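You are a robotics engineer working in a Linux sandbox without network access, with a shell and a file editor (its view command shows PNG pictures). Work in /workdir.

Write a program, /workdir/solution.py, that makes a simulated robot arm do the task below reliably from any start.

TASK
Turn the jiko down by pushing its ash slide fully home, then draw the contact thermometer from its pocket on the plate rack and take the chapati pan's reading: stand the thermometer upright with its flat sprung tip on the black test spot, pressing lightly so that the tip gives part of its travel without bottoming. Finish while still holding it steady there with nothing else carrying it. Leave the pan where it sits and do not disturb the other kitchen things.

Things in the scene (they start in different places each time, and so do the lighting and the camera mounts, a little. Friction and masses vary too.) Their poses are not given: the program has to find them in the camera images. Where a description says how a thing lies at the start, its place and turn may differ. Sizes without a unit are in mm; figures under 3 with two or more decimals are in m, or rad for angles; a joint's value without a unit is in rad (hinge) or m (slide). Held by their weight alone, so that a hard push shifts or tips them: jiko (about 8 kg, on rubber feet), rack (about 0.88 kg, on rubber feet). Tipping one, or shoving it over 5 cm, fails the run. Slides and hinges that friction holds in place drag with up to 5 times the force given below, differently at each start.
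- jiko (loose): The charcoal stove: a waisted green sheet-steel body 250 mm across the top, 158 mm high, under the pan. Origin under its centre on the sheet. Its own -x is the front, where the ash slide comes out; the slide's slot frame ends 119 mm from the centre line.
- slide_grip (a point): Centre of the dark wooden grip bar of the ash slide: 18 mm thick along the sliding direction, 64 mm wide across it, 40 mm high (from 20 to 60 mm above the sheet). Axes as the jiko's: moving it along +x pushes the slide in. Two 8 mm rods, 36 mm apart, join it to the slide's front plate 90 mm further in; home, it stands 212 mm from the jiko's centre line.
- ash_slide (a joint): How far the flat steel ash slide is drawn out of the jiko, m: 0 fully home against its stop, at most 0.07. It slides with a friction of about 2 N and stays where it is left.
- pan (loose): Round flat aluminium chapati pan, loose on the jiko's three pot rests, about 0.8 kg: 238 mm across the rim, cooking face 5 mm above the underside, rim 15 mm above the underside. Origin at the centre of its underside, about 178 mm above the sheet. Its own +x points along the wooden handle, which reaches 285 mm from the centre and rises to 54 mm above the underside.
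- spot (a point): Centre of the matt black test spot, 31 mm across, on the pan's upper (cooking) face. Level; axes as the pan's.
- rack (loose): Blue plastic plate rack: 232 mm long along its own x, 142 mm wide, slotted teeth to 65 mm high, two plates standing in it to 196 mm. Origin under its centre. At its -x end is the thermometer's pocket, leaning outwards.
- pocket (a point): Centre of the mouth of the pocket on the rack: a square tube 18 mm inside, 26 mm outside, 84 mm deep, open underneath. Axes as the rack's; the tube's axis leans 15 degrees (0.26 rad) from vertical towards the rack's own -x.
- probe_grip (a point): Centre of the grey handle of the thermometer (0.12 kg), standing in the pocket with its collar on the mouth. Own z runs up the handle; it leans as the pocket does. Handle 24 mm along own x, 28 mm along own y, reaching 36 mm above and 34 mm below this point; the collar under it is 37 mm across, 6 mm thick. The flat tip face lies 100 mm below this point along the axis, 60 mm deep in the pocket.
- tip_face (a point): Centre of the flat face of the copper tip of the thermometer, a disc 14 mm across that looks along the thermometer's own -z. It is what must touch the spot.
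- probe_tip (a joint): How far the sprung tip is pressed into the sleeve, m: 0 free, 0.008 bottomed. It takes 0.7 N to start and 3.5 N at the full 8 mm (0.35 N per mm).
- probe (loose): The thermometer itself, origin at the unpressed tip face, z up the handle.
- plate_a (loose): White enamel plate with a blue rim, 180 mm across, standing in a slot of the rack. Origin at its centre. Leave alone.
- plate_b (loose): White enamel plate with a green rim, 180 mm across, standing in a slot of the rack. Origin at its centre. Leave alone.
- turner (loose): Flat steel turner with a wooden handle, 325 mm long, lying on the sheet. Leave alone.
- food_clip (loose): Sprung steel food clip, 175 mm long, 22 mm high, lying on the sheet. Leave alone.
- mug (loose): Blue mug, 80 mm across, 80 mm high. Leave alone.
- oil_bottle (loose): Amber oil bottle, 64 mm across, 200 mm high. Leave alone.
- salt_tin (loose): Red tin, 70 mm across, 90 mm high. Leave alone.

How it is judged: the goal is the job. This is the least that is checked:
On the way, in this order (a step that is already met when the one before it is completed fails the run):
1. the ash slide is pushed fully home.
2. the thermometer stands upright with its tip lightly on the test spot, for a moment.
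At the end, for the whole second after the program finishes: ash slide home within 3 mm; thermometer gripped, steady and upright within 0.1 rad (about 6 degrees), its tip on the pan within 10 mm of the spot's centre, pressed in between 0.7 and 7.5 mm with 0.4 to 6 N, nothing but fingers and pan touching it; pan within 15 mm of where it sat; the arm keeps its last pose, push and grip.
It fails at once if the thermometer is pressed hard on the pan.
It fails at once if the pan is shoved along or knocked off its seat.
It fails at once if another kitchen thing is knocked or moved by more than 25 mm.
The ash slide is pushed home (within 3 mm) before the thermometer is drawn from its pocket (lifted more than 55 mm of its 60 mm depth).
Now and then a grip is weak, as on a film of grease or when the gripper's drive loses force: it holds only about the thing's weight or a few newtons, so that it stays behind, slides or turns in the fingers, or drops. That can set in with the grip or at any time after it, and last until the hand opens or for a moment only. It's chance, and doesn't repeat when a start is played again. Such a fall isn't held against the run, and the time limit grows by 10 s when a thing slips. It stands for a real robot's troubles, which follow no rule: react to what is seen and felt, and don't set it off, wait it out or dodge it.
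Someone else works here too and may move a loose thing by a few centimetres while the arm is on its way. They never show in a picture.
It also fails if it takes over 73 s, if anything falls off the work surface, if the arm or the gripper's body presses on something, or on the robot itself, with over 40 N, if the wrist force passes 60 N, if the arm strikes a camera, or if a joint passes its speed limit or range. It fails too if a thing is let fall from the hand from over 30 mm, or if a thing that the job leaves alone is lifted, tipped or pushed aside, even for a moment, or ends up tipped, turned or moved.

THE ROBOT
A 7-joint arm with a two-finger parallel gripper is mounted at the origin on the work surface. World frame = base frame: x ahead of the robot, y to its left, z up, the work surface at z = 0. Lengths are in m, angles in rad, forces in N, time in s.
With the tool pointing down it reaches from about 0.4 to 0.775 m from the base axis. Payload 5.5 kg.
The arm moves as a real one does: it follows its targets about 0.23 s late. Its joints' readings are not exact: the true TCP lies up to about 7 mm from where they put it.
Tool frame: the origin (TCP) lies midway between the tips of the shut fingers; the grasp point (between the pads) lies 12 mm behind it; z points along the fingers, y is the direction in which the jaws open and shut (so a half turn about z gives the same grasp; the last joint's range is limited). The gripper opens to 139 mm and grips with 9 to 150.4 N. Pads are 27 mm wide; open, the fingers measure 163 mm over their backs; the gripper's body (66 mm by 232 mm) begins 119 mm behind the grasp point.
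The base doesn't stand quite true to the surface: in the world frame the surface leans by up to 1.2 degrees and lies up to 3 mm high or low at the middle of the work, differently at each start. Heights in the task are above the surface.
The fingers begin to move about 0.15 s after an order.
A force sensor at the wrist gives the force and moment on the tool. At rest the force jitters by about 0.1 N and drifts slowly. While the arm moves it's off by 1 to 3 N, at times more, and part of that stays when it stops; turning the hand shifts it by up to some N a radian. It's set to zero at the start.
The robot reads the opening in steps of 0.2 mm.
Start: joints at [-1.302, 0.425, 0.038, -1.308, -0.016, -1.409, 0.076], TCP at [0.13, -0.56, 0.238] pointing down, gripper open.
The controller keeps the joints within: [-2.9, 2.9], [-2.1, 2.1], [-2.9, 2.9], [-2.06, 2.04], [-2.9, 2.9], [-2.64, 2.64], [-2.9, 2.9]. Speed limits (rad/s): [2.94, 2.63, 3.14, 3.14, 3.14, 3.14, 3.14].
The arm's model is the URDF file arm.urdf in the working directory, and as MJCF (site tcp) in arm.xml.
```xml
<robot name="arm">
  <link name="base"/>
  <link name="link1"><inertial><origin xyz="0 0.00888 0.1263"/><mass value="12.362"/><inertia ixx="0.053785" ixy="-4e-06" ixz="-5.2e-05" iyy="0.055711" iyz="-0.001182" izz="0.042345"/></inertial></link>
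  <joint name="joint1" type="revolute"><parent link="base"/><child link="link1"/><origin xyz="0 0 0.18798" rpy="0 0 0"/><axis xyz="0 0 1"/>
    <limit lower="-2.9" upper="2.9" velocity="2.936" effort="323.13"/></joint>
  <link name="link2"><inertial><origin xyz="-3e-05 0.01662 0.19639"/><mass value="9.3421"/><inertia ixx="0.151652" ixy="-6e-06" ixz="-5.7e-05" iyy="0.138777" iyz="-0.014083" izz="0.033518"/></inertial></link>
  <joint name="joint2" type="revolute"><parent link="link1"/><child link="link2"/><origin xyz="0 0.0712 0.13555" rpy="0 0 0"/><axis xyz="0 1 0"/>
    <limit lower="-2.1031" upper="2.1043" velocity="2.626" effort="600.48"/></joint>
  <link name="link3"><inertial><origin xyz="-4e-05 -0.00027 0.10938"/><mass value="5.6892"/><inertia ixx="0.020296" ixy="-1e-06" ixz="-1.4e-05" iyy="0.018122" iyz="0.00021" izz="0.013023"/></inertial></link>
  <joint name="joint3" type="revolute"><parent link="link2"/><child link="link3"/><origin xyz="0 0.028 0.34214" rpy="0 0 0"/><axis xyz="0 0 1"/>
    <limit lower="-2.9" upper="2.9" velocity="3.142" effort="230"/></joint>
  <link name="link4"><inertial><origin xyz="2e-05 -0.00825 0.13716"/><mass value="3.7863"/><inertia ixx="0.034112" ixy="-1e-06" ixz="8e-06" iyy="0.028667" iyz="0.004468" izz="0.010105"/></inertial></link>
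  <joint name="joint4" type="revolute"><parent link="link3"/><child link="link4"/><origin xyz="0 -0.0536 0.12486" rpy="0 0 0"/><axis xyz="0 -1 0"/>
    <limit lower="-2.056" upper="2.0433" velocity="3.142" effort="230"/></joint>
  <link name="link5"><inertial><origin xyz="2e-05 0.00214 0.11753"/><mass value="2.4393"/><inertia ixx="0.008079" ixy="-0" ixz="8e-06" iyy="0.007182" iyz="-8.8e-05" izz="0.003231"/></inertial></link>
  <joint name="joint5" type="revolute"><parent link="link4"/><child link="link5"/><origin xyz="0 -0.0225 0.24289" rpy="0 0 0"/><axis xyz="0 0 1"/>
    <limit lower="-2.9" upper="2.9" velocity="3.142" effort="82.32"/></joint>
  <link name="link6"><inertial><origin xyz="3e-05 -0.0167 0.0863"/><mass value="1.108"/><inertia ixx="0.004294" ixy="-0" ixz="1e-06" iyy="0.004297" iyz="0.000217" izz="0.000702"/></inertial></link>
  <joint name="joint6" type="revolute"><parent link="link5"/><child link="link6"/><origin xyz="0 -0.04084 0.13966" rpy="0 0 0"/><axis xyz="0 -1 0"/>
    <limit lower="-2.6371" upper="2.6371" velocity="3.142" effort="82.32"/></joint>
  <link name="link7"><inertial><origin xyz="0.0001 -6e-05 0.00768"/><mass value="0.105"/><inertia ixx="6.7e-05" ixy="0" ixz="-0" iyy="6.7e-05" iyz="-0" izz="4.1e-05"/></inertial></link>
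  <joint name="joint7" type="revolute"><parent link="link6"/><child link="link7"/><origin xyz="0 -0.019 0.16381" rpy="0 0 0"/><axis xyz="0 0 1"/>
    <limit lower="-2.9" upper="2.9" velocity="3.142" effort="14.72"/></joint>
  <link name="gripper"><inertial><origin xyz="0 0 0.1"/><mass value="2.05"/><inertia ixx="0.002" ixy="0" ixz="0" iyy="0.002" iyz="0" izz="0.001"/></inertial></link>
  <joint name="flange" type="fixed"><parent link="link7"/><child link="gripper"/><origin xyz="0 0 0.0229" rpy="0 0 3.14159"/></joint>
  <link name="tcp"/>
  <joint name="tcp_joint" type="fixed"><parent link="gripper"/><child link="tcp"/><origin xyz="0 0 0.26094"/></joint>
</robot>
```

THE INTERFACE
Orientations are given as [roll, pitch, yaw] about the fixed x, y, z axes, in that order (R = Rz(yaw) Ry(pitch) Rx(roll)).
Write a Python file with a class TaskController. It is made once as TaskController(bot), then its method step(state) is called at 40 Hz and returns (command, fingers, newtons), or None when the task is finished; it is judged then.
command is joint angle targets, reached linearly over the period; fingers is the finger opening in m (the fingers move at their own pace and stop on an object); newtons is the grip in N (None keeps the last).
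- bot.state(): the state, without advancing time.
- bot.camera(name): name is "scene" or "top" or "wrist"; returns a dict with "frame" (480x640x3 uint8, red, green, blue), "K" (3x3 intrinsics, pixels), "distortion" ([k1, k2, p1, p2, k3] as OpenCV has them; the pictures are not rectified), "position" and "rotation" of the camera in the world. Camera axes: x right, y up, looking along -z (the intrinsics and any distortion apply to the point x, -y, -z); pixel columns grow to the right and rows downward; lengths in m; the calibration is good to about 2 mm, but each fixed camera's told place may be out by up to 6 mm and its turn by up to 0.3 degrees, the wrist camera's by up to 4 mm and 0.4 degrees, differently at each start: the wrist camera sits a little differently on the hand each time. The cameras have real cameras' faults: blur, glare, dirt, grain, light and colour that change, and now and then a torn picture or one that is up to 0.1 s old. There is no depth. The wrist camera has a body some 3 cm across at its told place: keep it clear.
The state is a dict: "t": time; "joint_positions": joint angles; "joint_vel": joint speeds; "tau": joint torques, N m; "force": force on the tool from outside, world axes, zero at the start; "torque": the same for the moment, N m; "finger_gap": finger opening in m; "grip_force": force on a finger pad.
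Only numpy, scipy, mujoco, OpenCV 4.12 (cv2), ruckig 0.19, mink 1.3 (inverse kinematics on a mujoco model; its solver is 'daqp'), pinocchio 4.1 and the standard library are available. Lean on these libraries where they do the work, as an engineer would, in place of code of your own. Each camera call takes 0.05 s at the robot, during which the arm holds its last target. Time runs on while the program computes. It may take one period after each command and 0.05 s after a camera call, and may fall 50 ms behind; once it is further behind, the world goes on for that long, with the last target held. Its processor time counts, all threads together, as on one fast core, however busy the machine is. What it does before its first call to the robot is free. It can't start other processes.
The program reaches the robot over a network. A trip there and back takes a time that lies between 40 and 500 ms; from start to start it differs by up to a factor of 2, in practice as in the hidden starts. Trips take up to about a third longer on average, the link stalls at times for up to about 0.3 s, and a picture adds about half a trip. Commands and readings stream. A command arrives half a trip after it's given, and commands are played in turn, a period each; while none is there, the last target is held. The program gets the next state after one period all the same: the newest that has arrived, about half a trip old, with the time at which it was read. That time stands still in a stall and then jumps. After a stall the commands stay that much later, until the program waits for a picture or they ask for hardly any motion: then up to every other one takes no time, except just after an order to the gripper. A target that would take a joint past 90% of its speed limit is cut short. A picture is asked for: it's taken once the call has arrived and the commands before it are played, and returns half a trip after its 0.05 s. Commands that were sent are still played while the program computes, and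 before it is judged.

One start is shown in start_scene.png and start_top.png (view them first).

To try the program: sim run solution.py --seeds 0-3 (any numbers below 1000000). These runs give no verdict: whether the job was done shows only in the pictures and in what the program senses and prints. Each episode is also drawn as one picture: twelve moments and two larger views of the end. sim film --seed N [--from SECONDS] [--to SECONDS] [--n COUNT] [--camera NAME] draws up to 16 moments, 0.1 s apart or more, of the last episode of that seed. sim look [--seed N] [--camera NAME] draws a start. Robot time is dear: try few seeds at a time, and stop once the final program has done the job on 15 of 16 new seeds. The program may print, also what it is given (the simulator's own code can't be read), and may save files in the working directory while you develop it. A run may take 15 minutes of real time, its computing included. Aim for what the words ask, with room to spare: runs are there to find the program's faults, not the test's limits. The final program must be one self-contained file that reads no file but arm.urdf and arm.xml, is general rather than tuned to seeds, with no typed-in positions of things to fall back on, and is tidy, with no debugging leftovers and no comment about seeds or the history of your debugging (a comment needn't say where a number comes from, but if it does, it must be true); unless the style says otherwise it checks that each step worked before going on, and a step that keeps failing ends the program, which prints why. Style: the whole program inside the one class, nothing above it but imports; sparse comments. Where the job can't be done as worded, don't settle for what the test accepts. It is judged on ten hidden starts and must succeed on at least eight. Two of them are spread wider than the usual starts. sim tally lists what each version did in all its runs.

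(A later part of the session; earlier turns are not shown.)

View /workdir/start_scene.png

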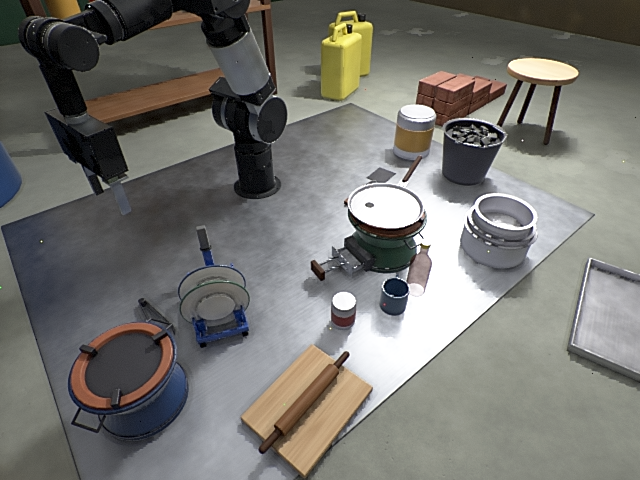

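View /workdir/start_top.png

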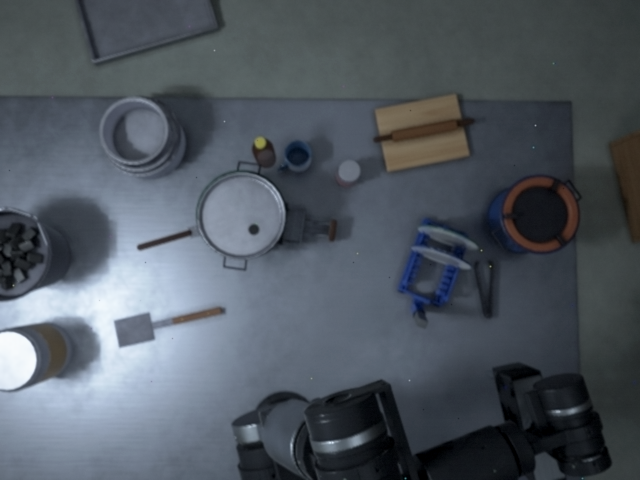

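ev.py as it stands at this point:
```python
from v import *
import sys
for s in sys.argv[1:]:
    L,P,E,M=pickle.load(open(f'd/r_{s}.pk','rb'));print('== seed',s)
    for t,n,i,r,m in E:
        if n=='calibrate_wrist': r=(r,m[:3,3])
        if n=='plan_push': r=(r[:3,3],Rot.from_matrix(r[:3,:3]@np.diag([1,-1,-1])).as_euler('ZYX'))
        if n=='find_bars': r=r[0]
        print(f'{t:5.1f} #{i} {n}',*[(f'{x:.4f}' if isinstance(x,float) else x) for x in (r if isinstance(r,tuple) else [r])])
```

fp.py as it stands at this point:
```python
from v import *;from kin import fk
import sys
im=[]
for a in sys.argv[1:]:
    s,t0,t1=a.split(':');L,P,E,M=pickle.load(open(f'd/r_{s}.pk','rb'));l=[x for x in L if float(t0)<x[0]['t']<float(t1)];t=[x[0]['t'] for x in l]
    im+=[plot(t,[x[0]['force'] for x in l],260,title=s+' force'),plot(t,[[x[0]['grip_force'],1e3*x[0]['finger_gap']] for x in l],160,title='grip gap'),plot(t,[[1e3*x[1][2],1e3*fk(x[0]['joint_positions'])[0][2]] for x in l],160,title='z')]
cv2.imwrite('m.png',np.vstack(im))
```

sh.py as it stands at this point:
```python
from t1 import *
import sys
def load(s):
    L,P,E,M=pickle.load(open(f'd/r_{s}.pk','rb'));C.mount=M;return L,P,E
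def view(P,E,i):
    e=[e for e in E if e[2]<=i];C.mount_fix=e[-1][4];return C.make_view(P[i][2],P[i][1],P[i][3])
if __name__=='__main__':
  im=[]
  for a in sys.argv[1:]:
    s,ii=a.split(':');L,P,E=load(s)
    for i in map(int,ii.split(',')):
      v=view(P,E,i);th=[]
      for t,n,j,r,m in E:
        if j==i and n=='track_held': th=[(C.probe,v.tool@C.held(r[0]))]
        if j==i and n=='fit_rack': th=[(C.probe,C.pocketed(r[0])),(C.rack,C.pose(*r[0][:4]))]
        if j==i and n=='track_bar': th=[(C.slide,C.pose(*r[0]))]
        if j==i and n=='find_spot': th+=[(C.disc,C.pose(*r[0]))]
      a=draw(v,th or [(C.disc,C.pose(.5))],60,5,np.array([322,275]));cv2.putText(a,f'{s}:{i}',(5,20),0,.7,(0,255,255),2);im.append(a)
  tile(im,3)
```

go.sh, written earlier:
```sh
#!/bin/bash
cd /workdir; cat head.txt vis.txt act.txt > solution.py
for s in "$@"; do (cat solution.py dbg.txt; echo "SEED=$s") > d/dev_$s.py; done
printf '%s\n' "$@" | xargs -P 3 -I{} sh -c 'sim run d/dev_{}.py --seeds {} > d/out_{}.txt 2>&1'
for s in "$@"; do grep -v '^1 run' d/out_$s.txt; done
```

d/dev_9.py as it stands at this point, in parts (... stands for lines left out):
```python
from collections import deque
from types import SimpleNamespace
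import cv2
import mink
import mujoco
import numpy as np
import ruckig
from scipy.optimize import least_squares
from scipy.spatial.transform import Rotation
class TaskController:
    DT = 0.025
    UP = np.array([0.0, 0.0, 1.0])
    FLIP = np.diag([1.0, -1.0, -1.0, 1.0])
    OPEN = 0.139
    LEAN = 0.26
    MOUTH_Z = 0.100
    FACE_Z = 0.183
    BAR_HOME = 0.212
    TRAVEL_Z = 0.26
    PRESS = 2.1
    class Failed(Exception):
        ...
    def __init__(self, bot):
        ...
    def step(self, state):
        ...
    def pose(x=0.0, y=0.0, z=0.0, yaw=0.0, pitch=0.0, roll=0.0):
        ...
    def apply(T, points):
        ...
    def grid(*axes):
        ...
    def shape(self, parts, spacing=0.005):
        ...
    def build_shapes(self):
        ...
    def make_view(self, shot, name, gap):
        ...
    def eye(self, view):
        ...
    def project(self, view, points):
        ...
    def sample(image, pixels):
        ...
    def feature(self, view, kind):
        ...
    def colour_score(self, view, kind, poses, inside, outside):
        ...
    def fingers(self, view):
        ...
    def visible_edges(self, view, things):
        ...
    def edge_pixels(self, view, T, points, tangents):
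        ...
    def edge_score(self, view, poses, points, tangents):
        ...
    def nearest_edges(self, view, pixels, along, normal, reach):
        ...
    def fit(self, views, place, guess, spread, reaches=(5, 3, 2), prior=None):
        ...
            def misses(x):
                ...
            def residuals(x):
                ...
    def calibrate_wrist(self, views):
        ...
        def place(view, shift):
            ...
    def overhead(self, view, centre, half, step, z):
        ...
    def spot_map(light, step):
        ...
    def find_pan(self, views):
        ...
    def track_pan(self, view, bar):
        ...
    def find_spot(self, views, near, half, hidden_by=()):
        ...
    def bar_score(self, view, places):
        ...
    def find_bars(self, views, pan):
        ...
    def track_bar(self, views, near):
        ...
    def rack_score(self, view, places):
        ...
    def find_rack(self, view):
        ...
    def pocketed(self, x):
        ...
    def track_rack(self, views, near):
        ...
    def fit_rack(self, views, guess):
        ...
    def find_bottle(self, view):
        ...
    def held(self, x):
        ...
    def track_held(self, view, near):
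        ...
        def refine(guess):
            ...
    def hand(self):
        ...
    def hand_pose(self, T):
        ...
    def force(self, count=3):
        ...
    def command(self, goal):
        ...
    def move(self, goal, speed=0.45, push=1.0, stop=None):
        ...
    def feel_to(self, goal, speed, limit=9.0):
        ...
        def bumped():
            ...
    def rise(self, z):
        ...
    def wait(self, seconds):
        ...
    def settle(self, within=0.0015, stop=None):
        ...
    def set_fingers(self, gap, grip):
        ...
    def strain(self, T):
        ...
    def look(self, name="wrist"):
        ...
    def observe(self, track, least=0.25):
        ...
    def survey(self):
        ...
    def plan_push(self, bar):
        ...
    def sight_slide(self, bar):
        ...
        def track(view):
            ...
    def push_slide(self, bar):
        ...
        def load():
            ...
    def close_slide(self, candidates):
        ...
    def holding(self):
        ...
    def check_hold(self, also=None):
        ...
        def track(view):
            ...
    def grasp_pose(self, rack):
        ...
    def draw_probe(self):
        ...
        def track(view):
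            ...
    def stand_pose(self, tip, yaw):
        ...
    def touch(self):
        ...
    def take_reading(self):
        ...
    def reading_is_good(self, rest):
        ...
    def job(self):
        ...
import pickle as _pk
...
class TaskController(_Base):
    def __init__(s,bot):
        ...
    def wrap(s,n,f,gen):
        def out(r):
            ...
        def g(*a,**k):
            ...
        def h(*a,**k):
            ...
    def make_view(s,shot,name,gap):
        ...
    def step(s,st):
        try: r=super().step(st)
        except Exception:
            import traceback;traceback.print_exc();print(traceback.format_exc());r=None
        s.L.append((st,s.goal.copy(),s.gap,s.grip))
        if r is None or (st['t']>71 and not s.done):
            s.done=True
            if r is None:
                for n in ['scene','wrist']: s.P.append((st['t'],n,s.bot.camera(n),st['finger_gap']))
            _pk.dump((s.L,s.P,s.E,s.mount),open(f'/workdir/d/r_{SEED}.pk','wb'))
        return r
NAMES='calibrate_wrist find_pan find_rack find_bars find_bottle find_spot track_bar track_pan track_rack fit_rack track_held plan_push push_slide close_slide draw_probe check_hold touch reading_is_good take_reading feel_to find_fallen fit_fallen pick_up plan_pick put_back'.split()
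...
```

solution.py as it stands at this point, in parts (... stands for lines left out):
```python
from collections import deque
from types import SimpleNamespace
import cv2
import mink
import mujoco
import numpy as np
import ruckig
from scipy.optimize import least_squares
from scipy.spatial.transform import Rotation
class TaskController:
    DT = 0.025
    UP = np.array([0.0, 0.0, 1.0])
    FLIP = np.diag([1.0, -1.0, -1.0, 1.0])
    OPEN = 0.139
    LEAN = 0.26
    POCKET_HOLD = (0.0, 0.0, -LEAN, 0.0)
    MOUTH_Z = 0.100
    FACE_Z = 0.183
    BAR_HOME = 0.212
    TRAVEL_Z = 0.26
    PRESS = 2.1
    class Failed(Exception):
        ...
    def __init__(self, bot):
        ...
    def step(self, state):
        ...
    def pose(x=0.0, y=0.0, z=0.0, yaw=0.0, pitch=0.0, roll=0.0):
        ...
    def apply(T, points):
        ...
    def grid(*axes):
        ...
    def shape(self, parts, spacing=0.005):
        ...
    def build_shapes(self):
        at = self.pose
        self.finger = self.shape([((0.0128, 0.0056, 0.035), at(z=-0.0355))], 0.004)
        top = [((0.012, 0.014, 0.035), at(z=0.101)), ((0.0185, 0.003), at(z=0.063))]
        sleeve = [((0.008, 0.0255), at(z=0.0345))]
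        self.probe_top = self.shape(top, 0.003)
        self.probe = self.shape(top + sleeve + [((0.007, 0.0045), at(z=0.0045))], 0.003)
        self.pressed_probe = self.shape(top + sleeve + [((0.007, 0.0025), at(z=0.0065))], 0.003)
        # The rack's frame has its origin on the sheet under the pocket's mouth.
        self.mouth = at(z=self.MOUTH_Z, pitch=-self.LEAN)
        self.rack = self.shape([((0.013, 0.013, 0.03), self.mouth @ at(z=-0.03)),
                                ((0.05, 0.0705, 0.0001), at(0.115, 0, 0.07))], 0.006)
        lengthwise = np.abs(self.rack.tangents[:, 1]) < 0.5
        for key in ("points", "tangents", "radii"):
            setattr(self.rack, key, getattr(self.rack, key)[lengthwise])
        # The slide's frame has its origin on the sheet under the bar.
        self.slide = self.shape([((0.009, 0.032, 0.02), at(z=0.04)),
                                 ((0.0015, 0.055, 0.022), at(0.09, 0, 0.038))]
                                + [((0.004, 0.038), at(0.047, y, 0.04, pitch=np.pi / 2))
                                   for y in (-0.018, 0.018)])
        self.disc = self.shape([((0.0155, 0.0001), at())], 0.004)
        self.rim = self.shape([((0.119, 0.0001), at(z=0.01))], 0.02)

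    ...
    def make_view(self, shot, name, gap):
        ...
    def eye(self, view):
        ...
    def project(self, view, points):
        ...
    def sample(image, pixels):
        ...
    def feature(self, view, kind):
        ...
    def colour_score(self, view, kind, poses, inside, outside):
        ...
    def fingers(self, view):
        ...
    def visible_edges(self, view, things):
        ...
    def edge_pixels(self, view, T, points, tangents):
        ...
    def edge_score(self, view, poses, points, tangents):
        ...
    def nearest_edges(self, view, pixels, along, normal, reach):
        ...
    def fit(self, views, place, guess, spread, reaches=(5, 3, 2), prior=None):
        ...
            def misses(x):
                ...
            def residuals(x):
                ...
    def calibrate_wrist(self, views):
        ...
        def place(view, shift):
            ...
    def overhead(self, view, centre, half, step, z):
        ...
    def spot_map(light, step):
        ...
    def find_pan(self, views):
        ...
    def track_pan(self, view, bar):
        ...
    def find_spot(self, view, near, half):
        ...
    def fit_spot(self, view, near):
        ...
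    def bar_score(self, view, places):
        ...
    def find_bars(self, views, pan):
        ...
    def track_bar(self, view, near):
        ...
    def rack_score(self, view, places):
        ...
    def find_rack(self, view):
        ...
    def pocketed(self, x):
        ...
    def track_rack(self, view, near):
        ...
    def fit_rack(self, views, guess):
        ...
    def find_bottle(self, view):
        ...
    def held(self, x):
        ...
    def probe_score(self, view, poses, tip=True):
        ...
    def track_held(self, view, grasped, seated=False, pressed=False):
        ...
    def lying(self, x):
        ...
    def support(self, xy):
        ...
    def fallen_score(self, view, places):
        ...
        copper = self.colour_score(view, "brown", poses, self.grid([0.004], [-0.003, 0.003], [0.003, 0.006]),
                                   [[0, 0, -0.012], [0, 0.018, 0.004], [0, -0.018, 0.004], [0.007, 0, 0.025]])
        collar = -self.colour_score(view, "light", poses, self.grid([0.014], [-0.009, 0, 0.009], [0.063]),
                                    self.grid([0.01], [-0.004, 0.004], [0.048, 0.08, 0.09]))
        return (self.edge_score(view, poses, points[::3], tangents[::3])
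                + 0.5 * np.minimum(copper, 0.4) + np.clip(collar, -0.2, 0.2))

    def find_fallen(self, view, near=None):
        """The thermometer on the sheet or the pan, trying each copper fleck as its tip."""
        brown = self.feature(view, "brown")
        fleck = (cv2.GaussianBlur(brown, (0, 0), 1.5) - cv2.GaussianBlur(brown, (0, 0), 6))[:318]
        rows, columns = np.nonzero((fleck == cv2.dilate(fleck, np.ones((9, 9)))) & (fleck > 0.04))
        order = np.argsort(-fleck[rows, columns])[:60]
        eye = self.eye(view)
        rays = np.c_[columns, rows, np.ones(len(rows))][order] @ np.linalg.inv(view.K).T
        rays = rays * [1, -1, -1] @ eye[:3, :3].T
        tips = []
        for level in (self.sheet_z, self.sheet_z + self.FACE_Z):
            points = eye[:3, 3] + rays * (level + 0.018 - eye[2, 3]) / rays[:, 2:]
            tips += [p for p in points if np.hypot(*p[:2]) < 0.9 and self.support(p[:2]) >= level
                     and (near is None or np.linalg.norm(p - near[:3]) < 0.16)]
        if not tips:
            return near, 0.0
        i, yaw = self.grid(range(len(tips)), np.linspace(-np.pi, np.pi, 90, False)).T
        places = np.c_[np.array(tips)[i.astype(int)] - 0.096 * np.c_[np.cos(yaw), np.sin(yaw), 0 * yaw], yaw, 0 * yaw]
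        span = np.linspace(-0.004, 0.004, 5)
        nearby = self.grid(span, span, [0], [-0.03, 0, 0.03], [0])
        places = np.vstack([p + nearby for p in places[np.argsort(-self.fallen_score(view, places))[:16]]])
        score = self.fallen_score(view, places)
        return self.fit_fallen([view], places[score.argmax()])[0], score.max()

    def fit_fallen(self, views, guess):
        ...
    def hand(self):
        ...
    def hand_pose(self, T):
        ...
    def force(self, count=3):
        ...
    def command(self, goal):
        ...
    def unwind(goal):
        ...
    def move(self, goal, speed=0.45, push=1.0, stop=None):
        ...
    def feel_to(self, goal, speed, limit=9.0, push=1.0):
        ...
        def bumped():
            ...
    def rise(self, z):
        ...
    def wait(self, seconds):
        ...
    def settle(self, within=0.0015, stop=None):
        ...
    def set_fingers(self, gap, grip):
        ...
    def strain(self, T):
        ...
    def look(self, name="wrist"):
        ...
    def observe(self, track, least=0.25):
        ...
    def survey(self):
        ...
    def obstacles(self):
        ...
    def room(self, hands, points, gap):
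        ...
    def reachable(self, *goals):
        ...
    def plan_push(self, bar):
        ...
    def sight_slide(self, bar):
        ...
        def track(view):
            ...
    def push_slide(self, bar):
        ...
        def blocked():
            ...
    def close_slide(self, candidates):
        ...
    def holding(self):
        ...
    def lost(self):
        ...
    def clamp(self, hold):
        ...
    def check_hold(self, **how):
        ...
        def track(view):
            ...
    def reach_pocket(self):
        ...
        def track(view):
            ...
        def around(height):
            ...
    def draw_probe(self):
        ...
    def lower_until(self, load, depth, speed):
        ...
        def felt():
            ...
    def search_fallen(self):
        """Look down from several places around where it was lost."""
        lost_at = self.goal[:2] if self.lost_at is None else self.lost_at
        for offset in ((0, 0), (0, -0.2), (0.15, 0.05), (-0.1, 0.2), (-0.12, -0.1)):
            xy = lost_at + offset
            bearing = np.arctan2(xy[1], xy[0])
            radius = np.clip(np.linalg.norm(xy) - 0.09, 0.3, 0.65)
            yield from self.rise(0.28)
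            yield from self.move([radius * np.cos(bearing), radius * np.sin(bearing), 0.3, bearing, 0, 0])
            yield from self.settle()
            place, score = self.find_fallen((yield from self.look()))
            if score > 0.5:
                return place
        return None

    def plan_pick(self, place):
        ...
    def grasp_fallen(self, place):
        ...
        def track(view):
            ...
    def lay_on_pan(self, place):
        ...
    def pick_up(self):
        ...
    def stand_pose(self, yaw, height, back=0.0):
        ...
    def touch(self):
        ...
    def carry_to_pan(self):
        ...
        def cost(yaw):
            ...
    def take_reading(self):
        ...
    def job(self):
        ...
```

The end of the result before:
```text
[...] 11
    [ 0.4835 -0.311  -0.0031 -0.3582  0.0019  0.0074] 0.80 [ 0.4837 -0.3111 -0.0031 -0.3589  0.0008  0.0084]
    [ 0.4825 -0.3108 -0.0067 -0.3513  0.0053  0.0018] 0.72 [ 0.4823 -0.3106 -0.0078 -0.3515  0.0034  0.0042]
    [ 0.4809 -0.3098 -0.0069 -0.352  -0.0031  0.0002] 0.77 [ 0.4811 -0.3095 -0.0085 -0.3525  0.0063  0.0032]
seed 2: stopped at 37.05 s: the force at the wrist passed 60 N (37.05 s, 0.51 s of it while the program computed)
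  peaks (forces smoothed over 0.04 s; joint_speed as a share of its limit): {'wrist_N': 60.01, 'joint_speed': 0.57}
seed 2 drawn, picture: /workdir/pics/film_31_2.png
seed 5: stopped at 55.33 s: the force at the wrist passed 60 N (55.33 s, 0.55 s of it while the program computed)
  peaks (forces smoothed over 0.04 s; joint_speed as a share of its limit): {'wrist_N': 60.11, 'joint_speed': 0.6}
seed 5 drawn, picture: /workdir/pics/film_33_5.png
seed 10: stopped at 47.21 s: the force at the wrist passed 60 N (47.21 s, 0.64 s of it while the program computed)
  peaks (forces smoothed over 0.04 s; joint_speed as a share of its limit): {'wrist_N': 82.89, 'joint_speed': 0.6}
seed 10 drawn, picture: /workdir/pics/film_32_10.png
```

```bash
cd /workdir; python3 - <<'E'
d=open('dbg.txt').read()
a=d.index("        if r is None or");b=d.index("        return r\nNAMES")
d=d[:a]+'''        if r is None:
            for n in ['scene','wrist']: s.P.append((st['t'],n,s.bot.camera(n),st['finger_gap']))
        if not s.done: s.done=[0,0,0];s.fh=open(f'/workdir/d/r_{SEED}.log','wb')
        _pk.dump((s.L[s.done[0]:],s.P[s.done[1]:],s.E[s.done[2]:],s.mount),s.fh);s.fh.flush();s.done=[len(s.L),len(s.P),len(s.E)]
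'''+d[b:]
open('dbg.txt','w').write(d)
open('merge.py','w').write('''import pickle,sys,os
for s in sys.argv[1:]:
    f=open(f'd/r_{s}.log','rb');L,P,E=[],[],[]
    try:
        while 1: a,b,c,M=pickle.load(f);L+=a;P+=b;E+=c
    except Exception: pass
    pickle.dump((L,P,E,M),open(f'd/r_{s}.pk','wb'));os.remove(f'd/r_{s}.log')
''')
open('go.sh','a').write('python3 merge.py "$@"\n')
E
sim film --seed 2 --from 28 --to 37.05 --n 12; sim film --seed 10 --from 28 --to 47.2 --n 16;sim film --seed 5 --from 28 --to 55.3 --n 16
```

View /workdir/pics/film_31_2.png

View /workdir/pics/film_32_10.png

View /workdir/pics/film_33_5.png

```text
picture: /workdir/pics/part_1_2.png
picture: /workdir/pics/part_2_10.png
picture: /workdir/pics/part_3_5.png
```

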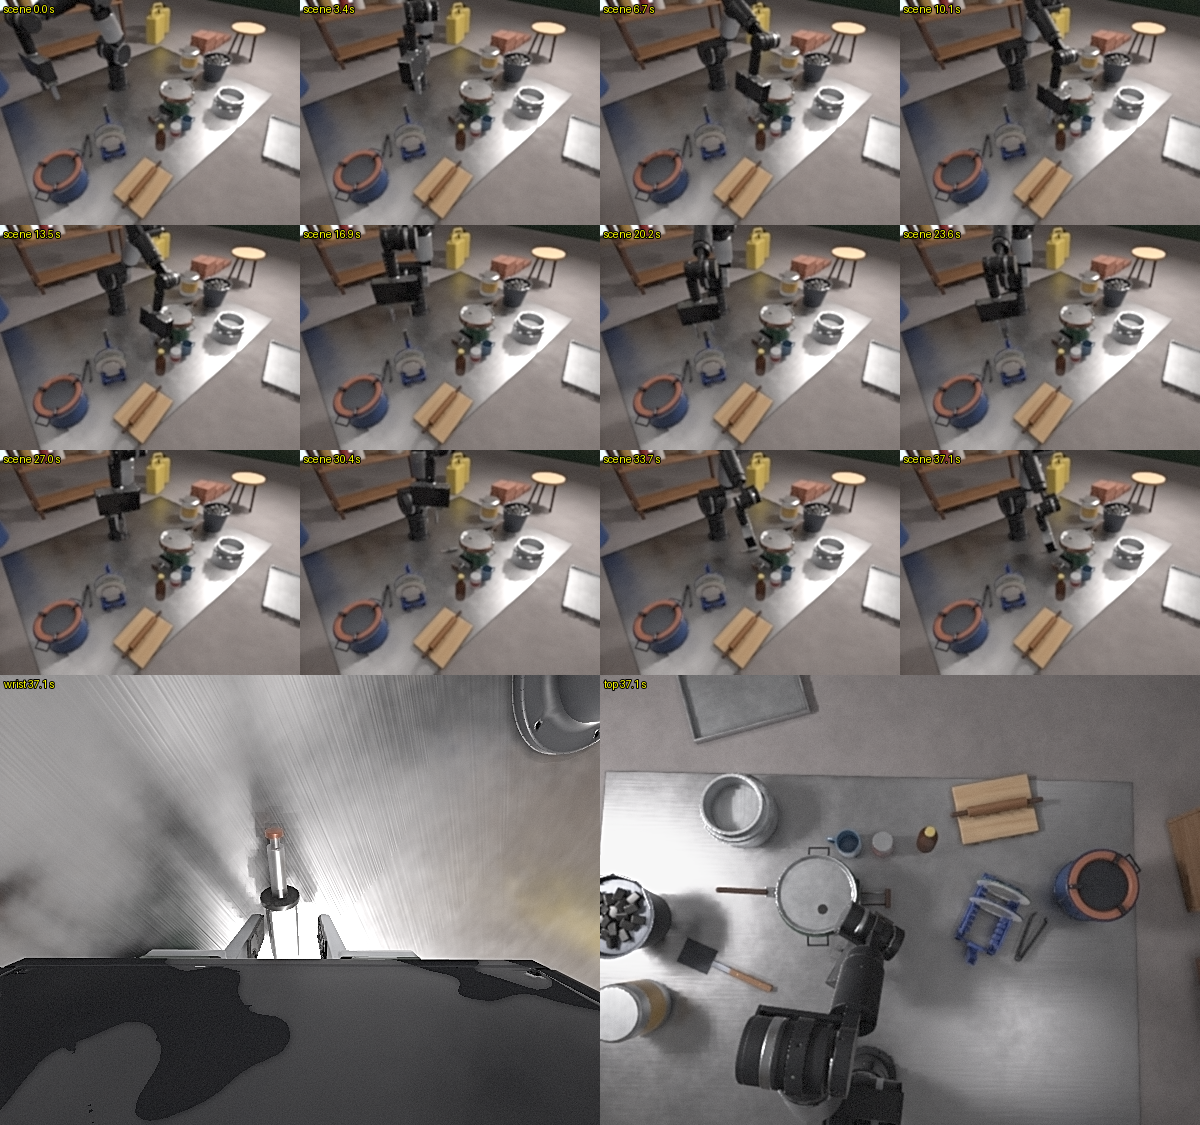

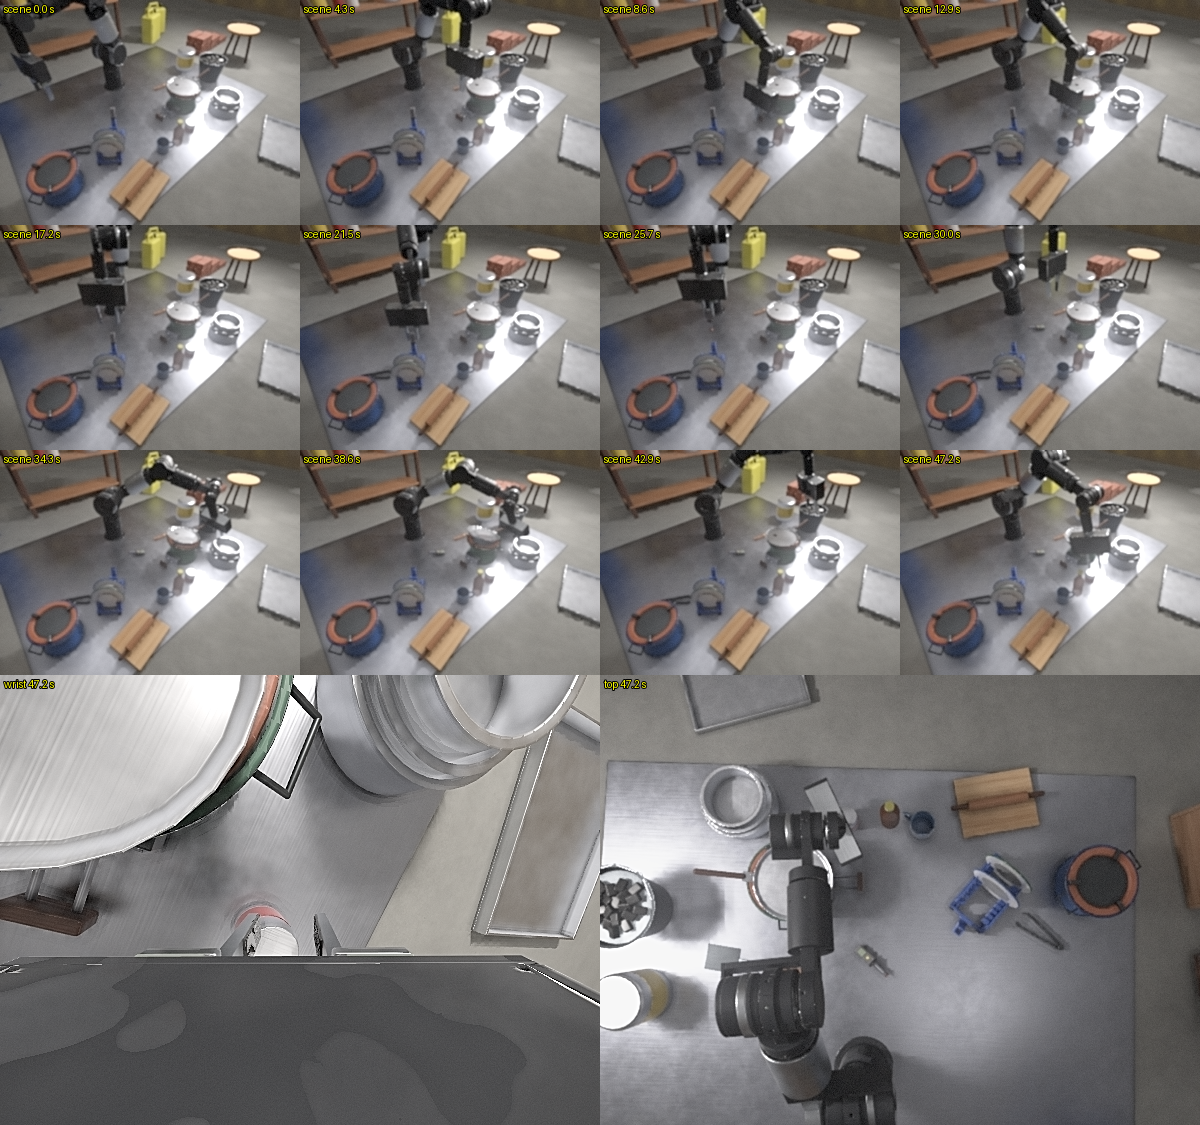

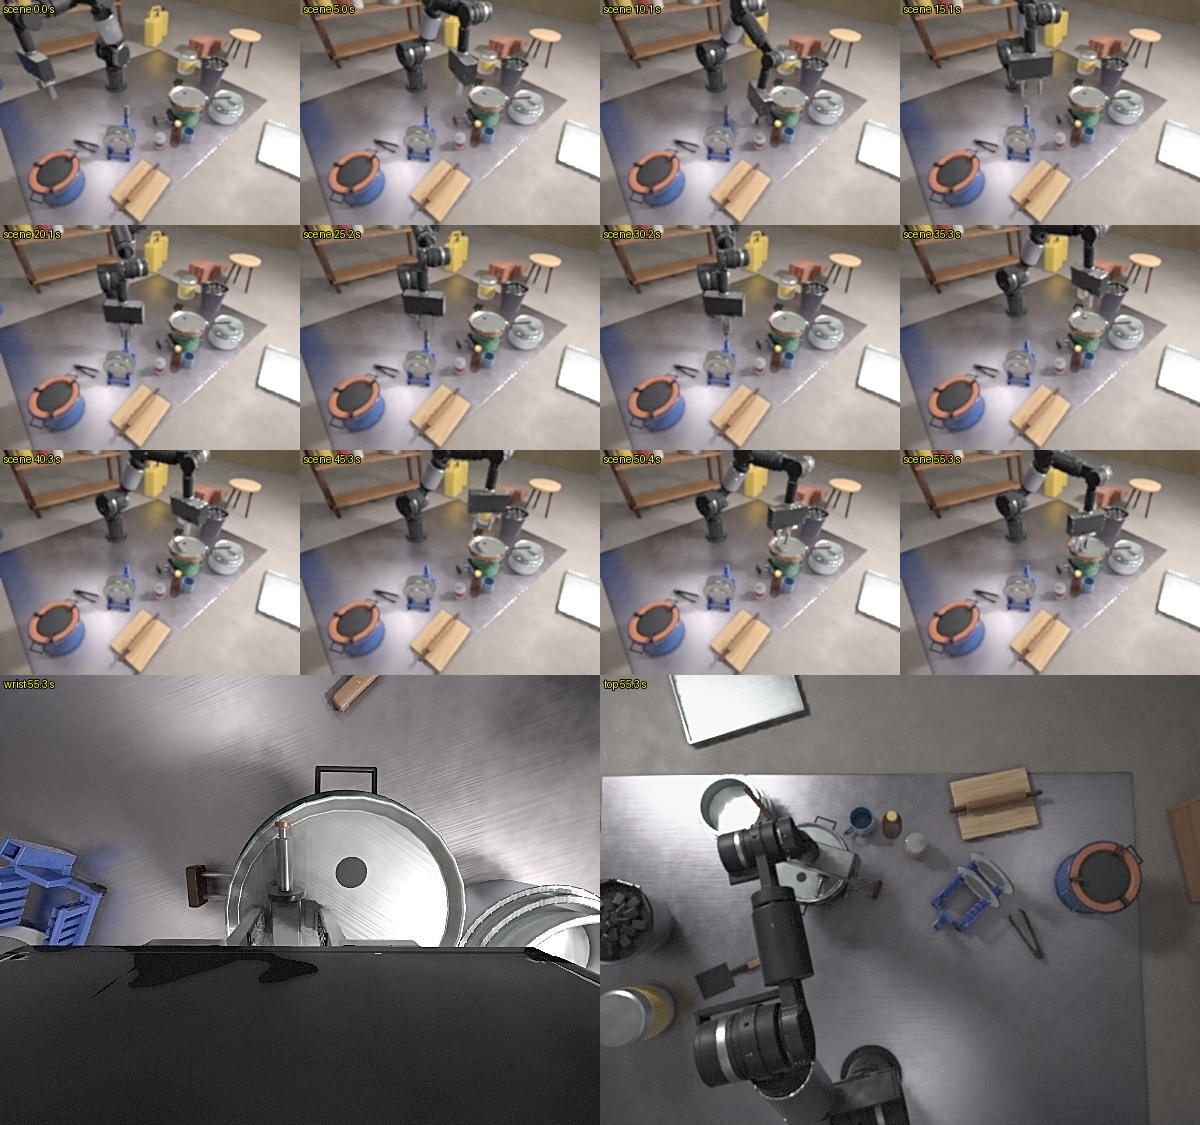

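```bash
cd /workdir; python3 - <<'E'
s=open('vis.txt').read()
s=s.replace('''        sleeve = [((0.008, 0.0255), at(z=0.0345))]''','''        sleeve = [((0.0075, 0.023), at(z=0.037))]''').replace("[((0.007, 0.0045), at(z=0.0045))]","[((0.007, 0.002), at(z=0.002))]").replace("[((0.007, 0.0025), at(z=0.0065))]","[((0.007, 0.002), at(z=0.006))]")
open('vis.txt','w').write(s)
E
./go.sh 2:1.6 10:2.2; python3 ev.py 2 10 | awk '$1>26 || /==/' | grep -v reachable; python3 fp.py 2:32:40; cp m.png f.png;  python3 -c "
from sh import *
im=[]
for s in [2,10]:
  L,P,E=load(s)
  for e in [e for e in E if e[1]=='find_fallen'][:3]:
    v=view(P,E,e[2]);a=draw(v,[(C.probe,C.lying(e[3][0]))],320,1,np.array([320,240]))[80:420];im.append(np.hstack([a,draw(v,[(C.probe,C.lying(e[3][0]))],85,2)]))
tile(im,2)"
```

View /workdir/m.png

View /workdir/f.png

```text
seed 2: ran (31.57 s, 0.38 s of it while the program computed)
  peaks (forces smoothed over 0.04 s; joint_speed as a share of its limit): {'wrist_N': 29.35, 'joint_speed': 0.38}
  printed:
    Stopped at 29.6 s: the fallen thermometer lies where the hand cannot take it
seed 2 drawn, picture: /workdir/pics/film_34_2.png
seed 10: stopped at 46.98 s: the force at the wrist passed 60 N (46.98 s, 0.57 s of it while the program computed)
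  peaks (forces smoothed over 0.04 s; joint_speed as a share of its limit): {'wrist_N': 60.68, 'joint_speed': 0.6}
seed 10 drawn, picture: /workdir/pics/film_35_10.png
== seed 2
 27.2 #9 take_reading False
 29.6 #10 fit_fallen [ 0.3601  0.1086  0.0139 -2.0257  0.0123] 0.4719
 29.6 #10 find_fallen [ 0.3601  0.1086  0.0139 -2.0257  0.0123] 0.7916
 29.6 #10 search_fallen [ 0.3601  0.1086  0.0139 -2.0257  0.0123]
== seed 10
 27.9 #9 take_reading False
 30.2 #10 fit_fallen [ 0.6329  0.624   0.0153 -1.3689  0.0062] 0.2009
 30.2 #10 find_fallen [ 0.6329  0.624   0.0153 -1.3689  0.0062] 0.6500
 30.2 #10 search_fallen [ 0.6329  0.624   0.0153 -1.3689  0.0062]
 30.2 #10 plan_pick [ 0.6325  0.6257  0.0128  1.7727 -0.6     0.    ] False
 34.1 #10 feel_to True
 35.1 #10 feel_to True
 39.8 #10 clamp False
 40.5 #10 grasp_fallen False False
 40.5 #10 pick_up False
 43.8 #11 fit_fallen [ 0.8059  0.1128  0.0164  1.9512 -0.0208] 0.3846
 43.8 #11 find_fallen [ 0.8059  0.1128  0.0164  1.9512 -0.0208] 0.7043
 43.8 #11 search_fallen [ 0.8059  0.1128  0.0164  1.9512 -0.0208]
 43.8 #11 plan_pick [ 0.8067  0.1131  0.0136 -1.1904  0.      0.3   ] False
Traceback (most recent call last):
  File "/workdir/fp.py", line 6, in <module>
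    im+=[plot(t,[x[0]['force'] for x in l],260,title=s+' force'),plot(t,[[x[0]['grip_force'],1e3*x[0]['finger_gap']] for x in l],160,title='grip gap'),plot(t,[[1e3*x[1][2],1e3*fk(x[0]['joint_positions'])[0][2]] for x in l],160,title='z')]
         ~~~~^^^^^^^^^^^^^^^^^^^^^^^^^^^^^^^^^^^^^^^^^^^^^^^^^^^
  File "/workdir/v.py", line 20, in plot
    im=np.full((h,w,3),255,np.uint8);ys=np.array(ys).reshape(len(t),-1);lo,hi=ys.min(),ys.max()+1e-9
                                        ~~~~~~~~~~~~~~~~~~~~^^^^^^^^^^^
ValueError: cannot reshape array of size 0 into shape (0,newaxis)
```

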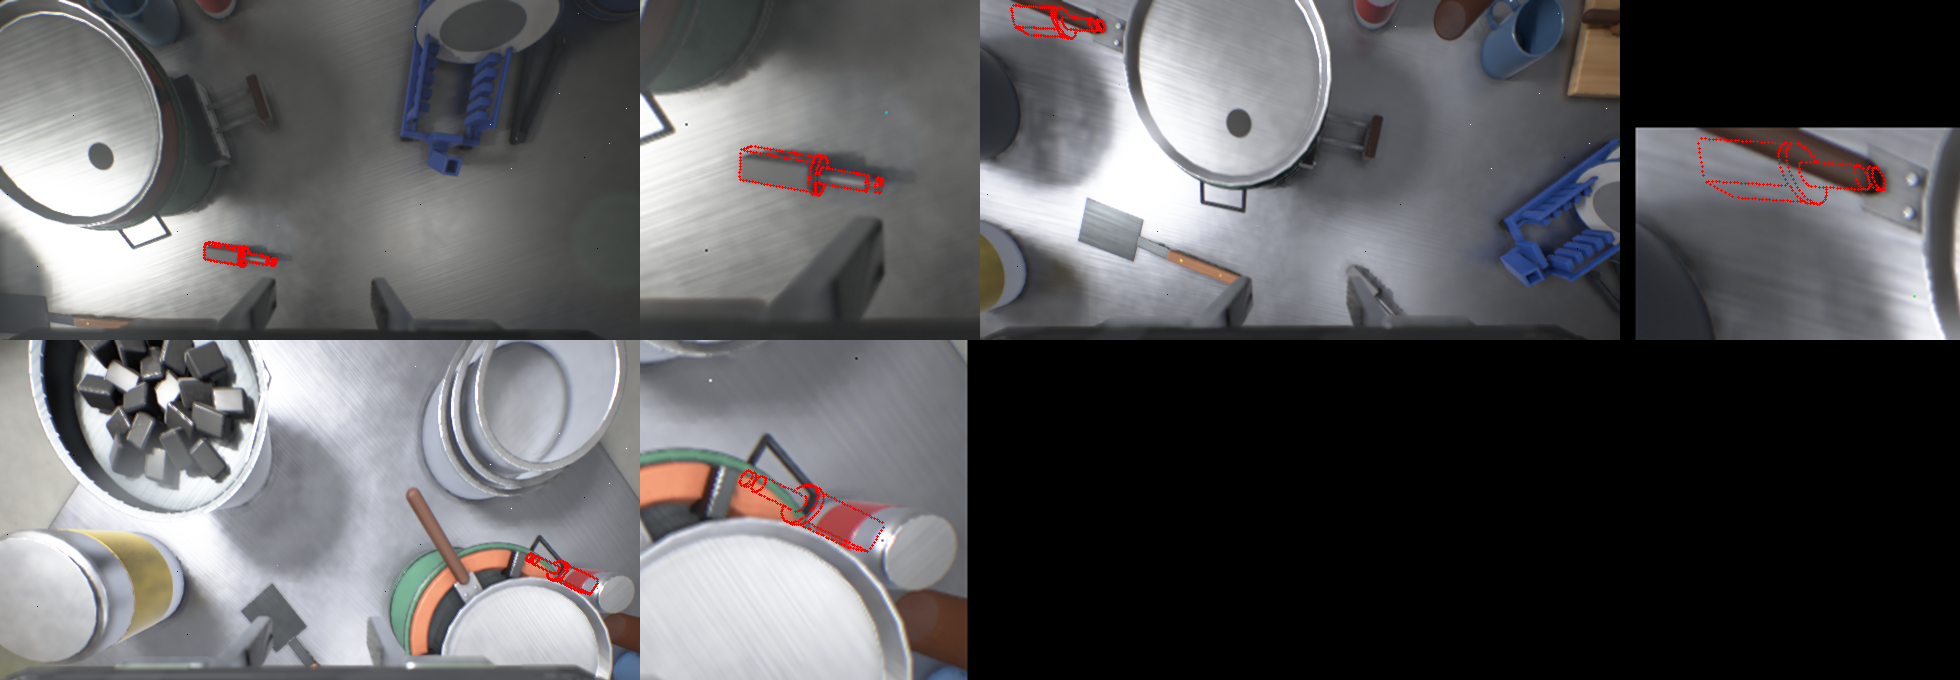

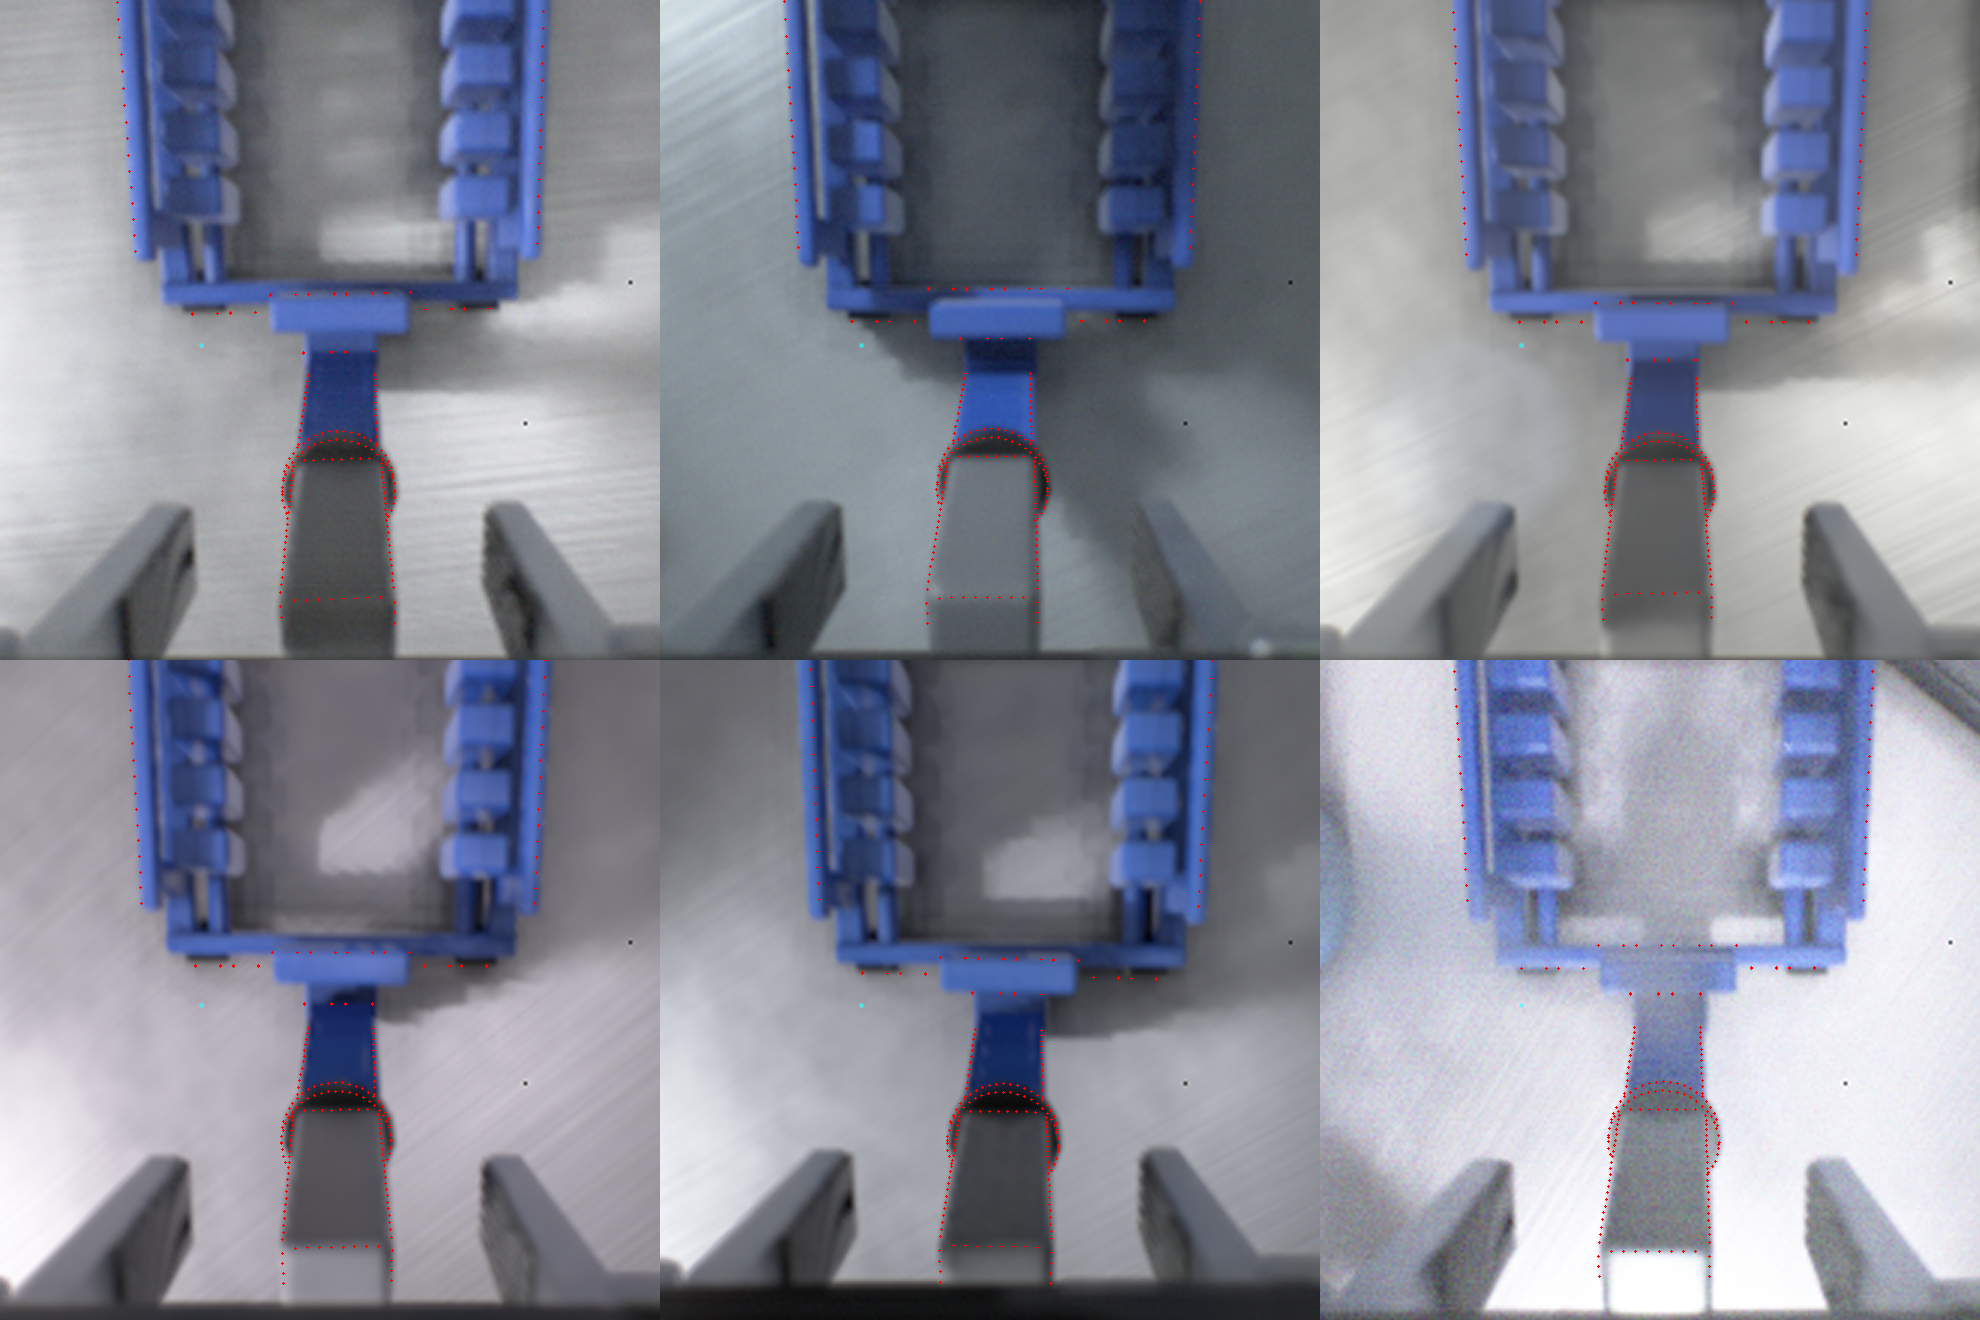

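```bash
cd /workdir; python3 fp.py 10:33:40.5; python3 ev.py 2 | tail -12
```

View /workdir/m.png

```text
 22.5 #8 clamp True
 23.7 #8 feel_to True
 24.0 #9 track_held [ 0.      0.0003 -0.2602 -0.0019] 0.5331
 24.0 #9 check_hold 0.0019
 25.1 #9 draw_probe True
 25.1 #9 reachable False
 25.1 #9 reachable True
 25.8 #9 carry_to_pan -0.2618
 27.2 #9 take_reading False
 29.6 #10 fit_fallen [ 0.3601  0.1086  0.0139 -2.0257  0.0123] 0.4719
 29.6 #10 find_fallen [ 0.3601  0.1086  0.0139 -2.0257  0.0123] 0.7916
 29.6 #10 search_fallen [ 0.3601  0.1086  0.0139 -2.0257  0.0123]
```

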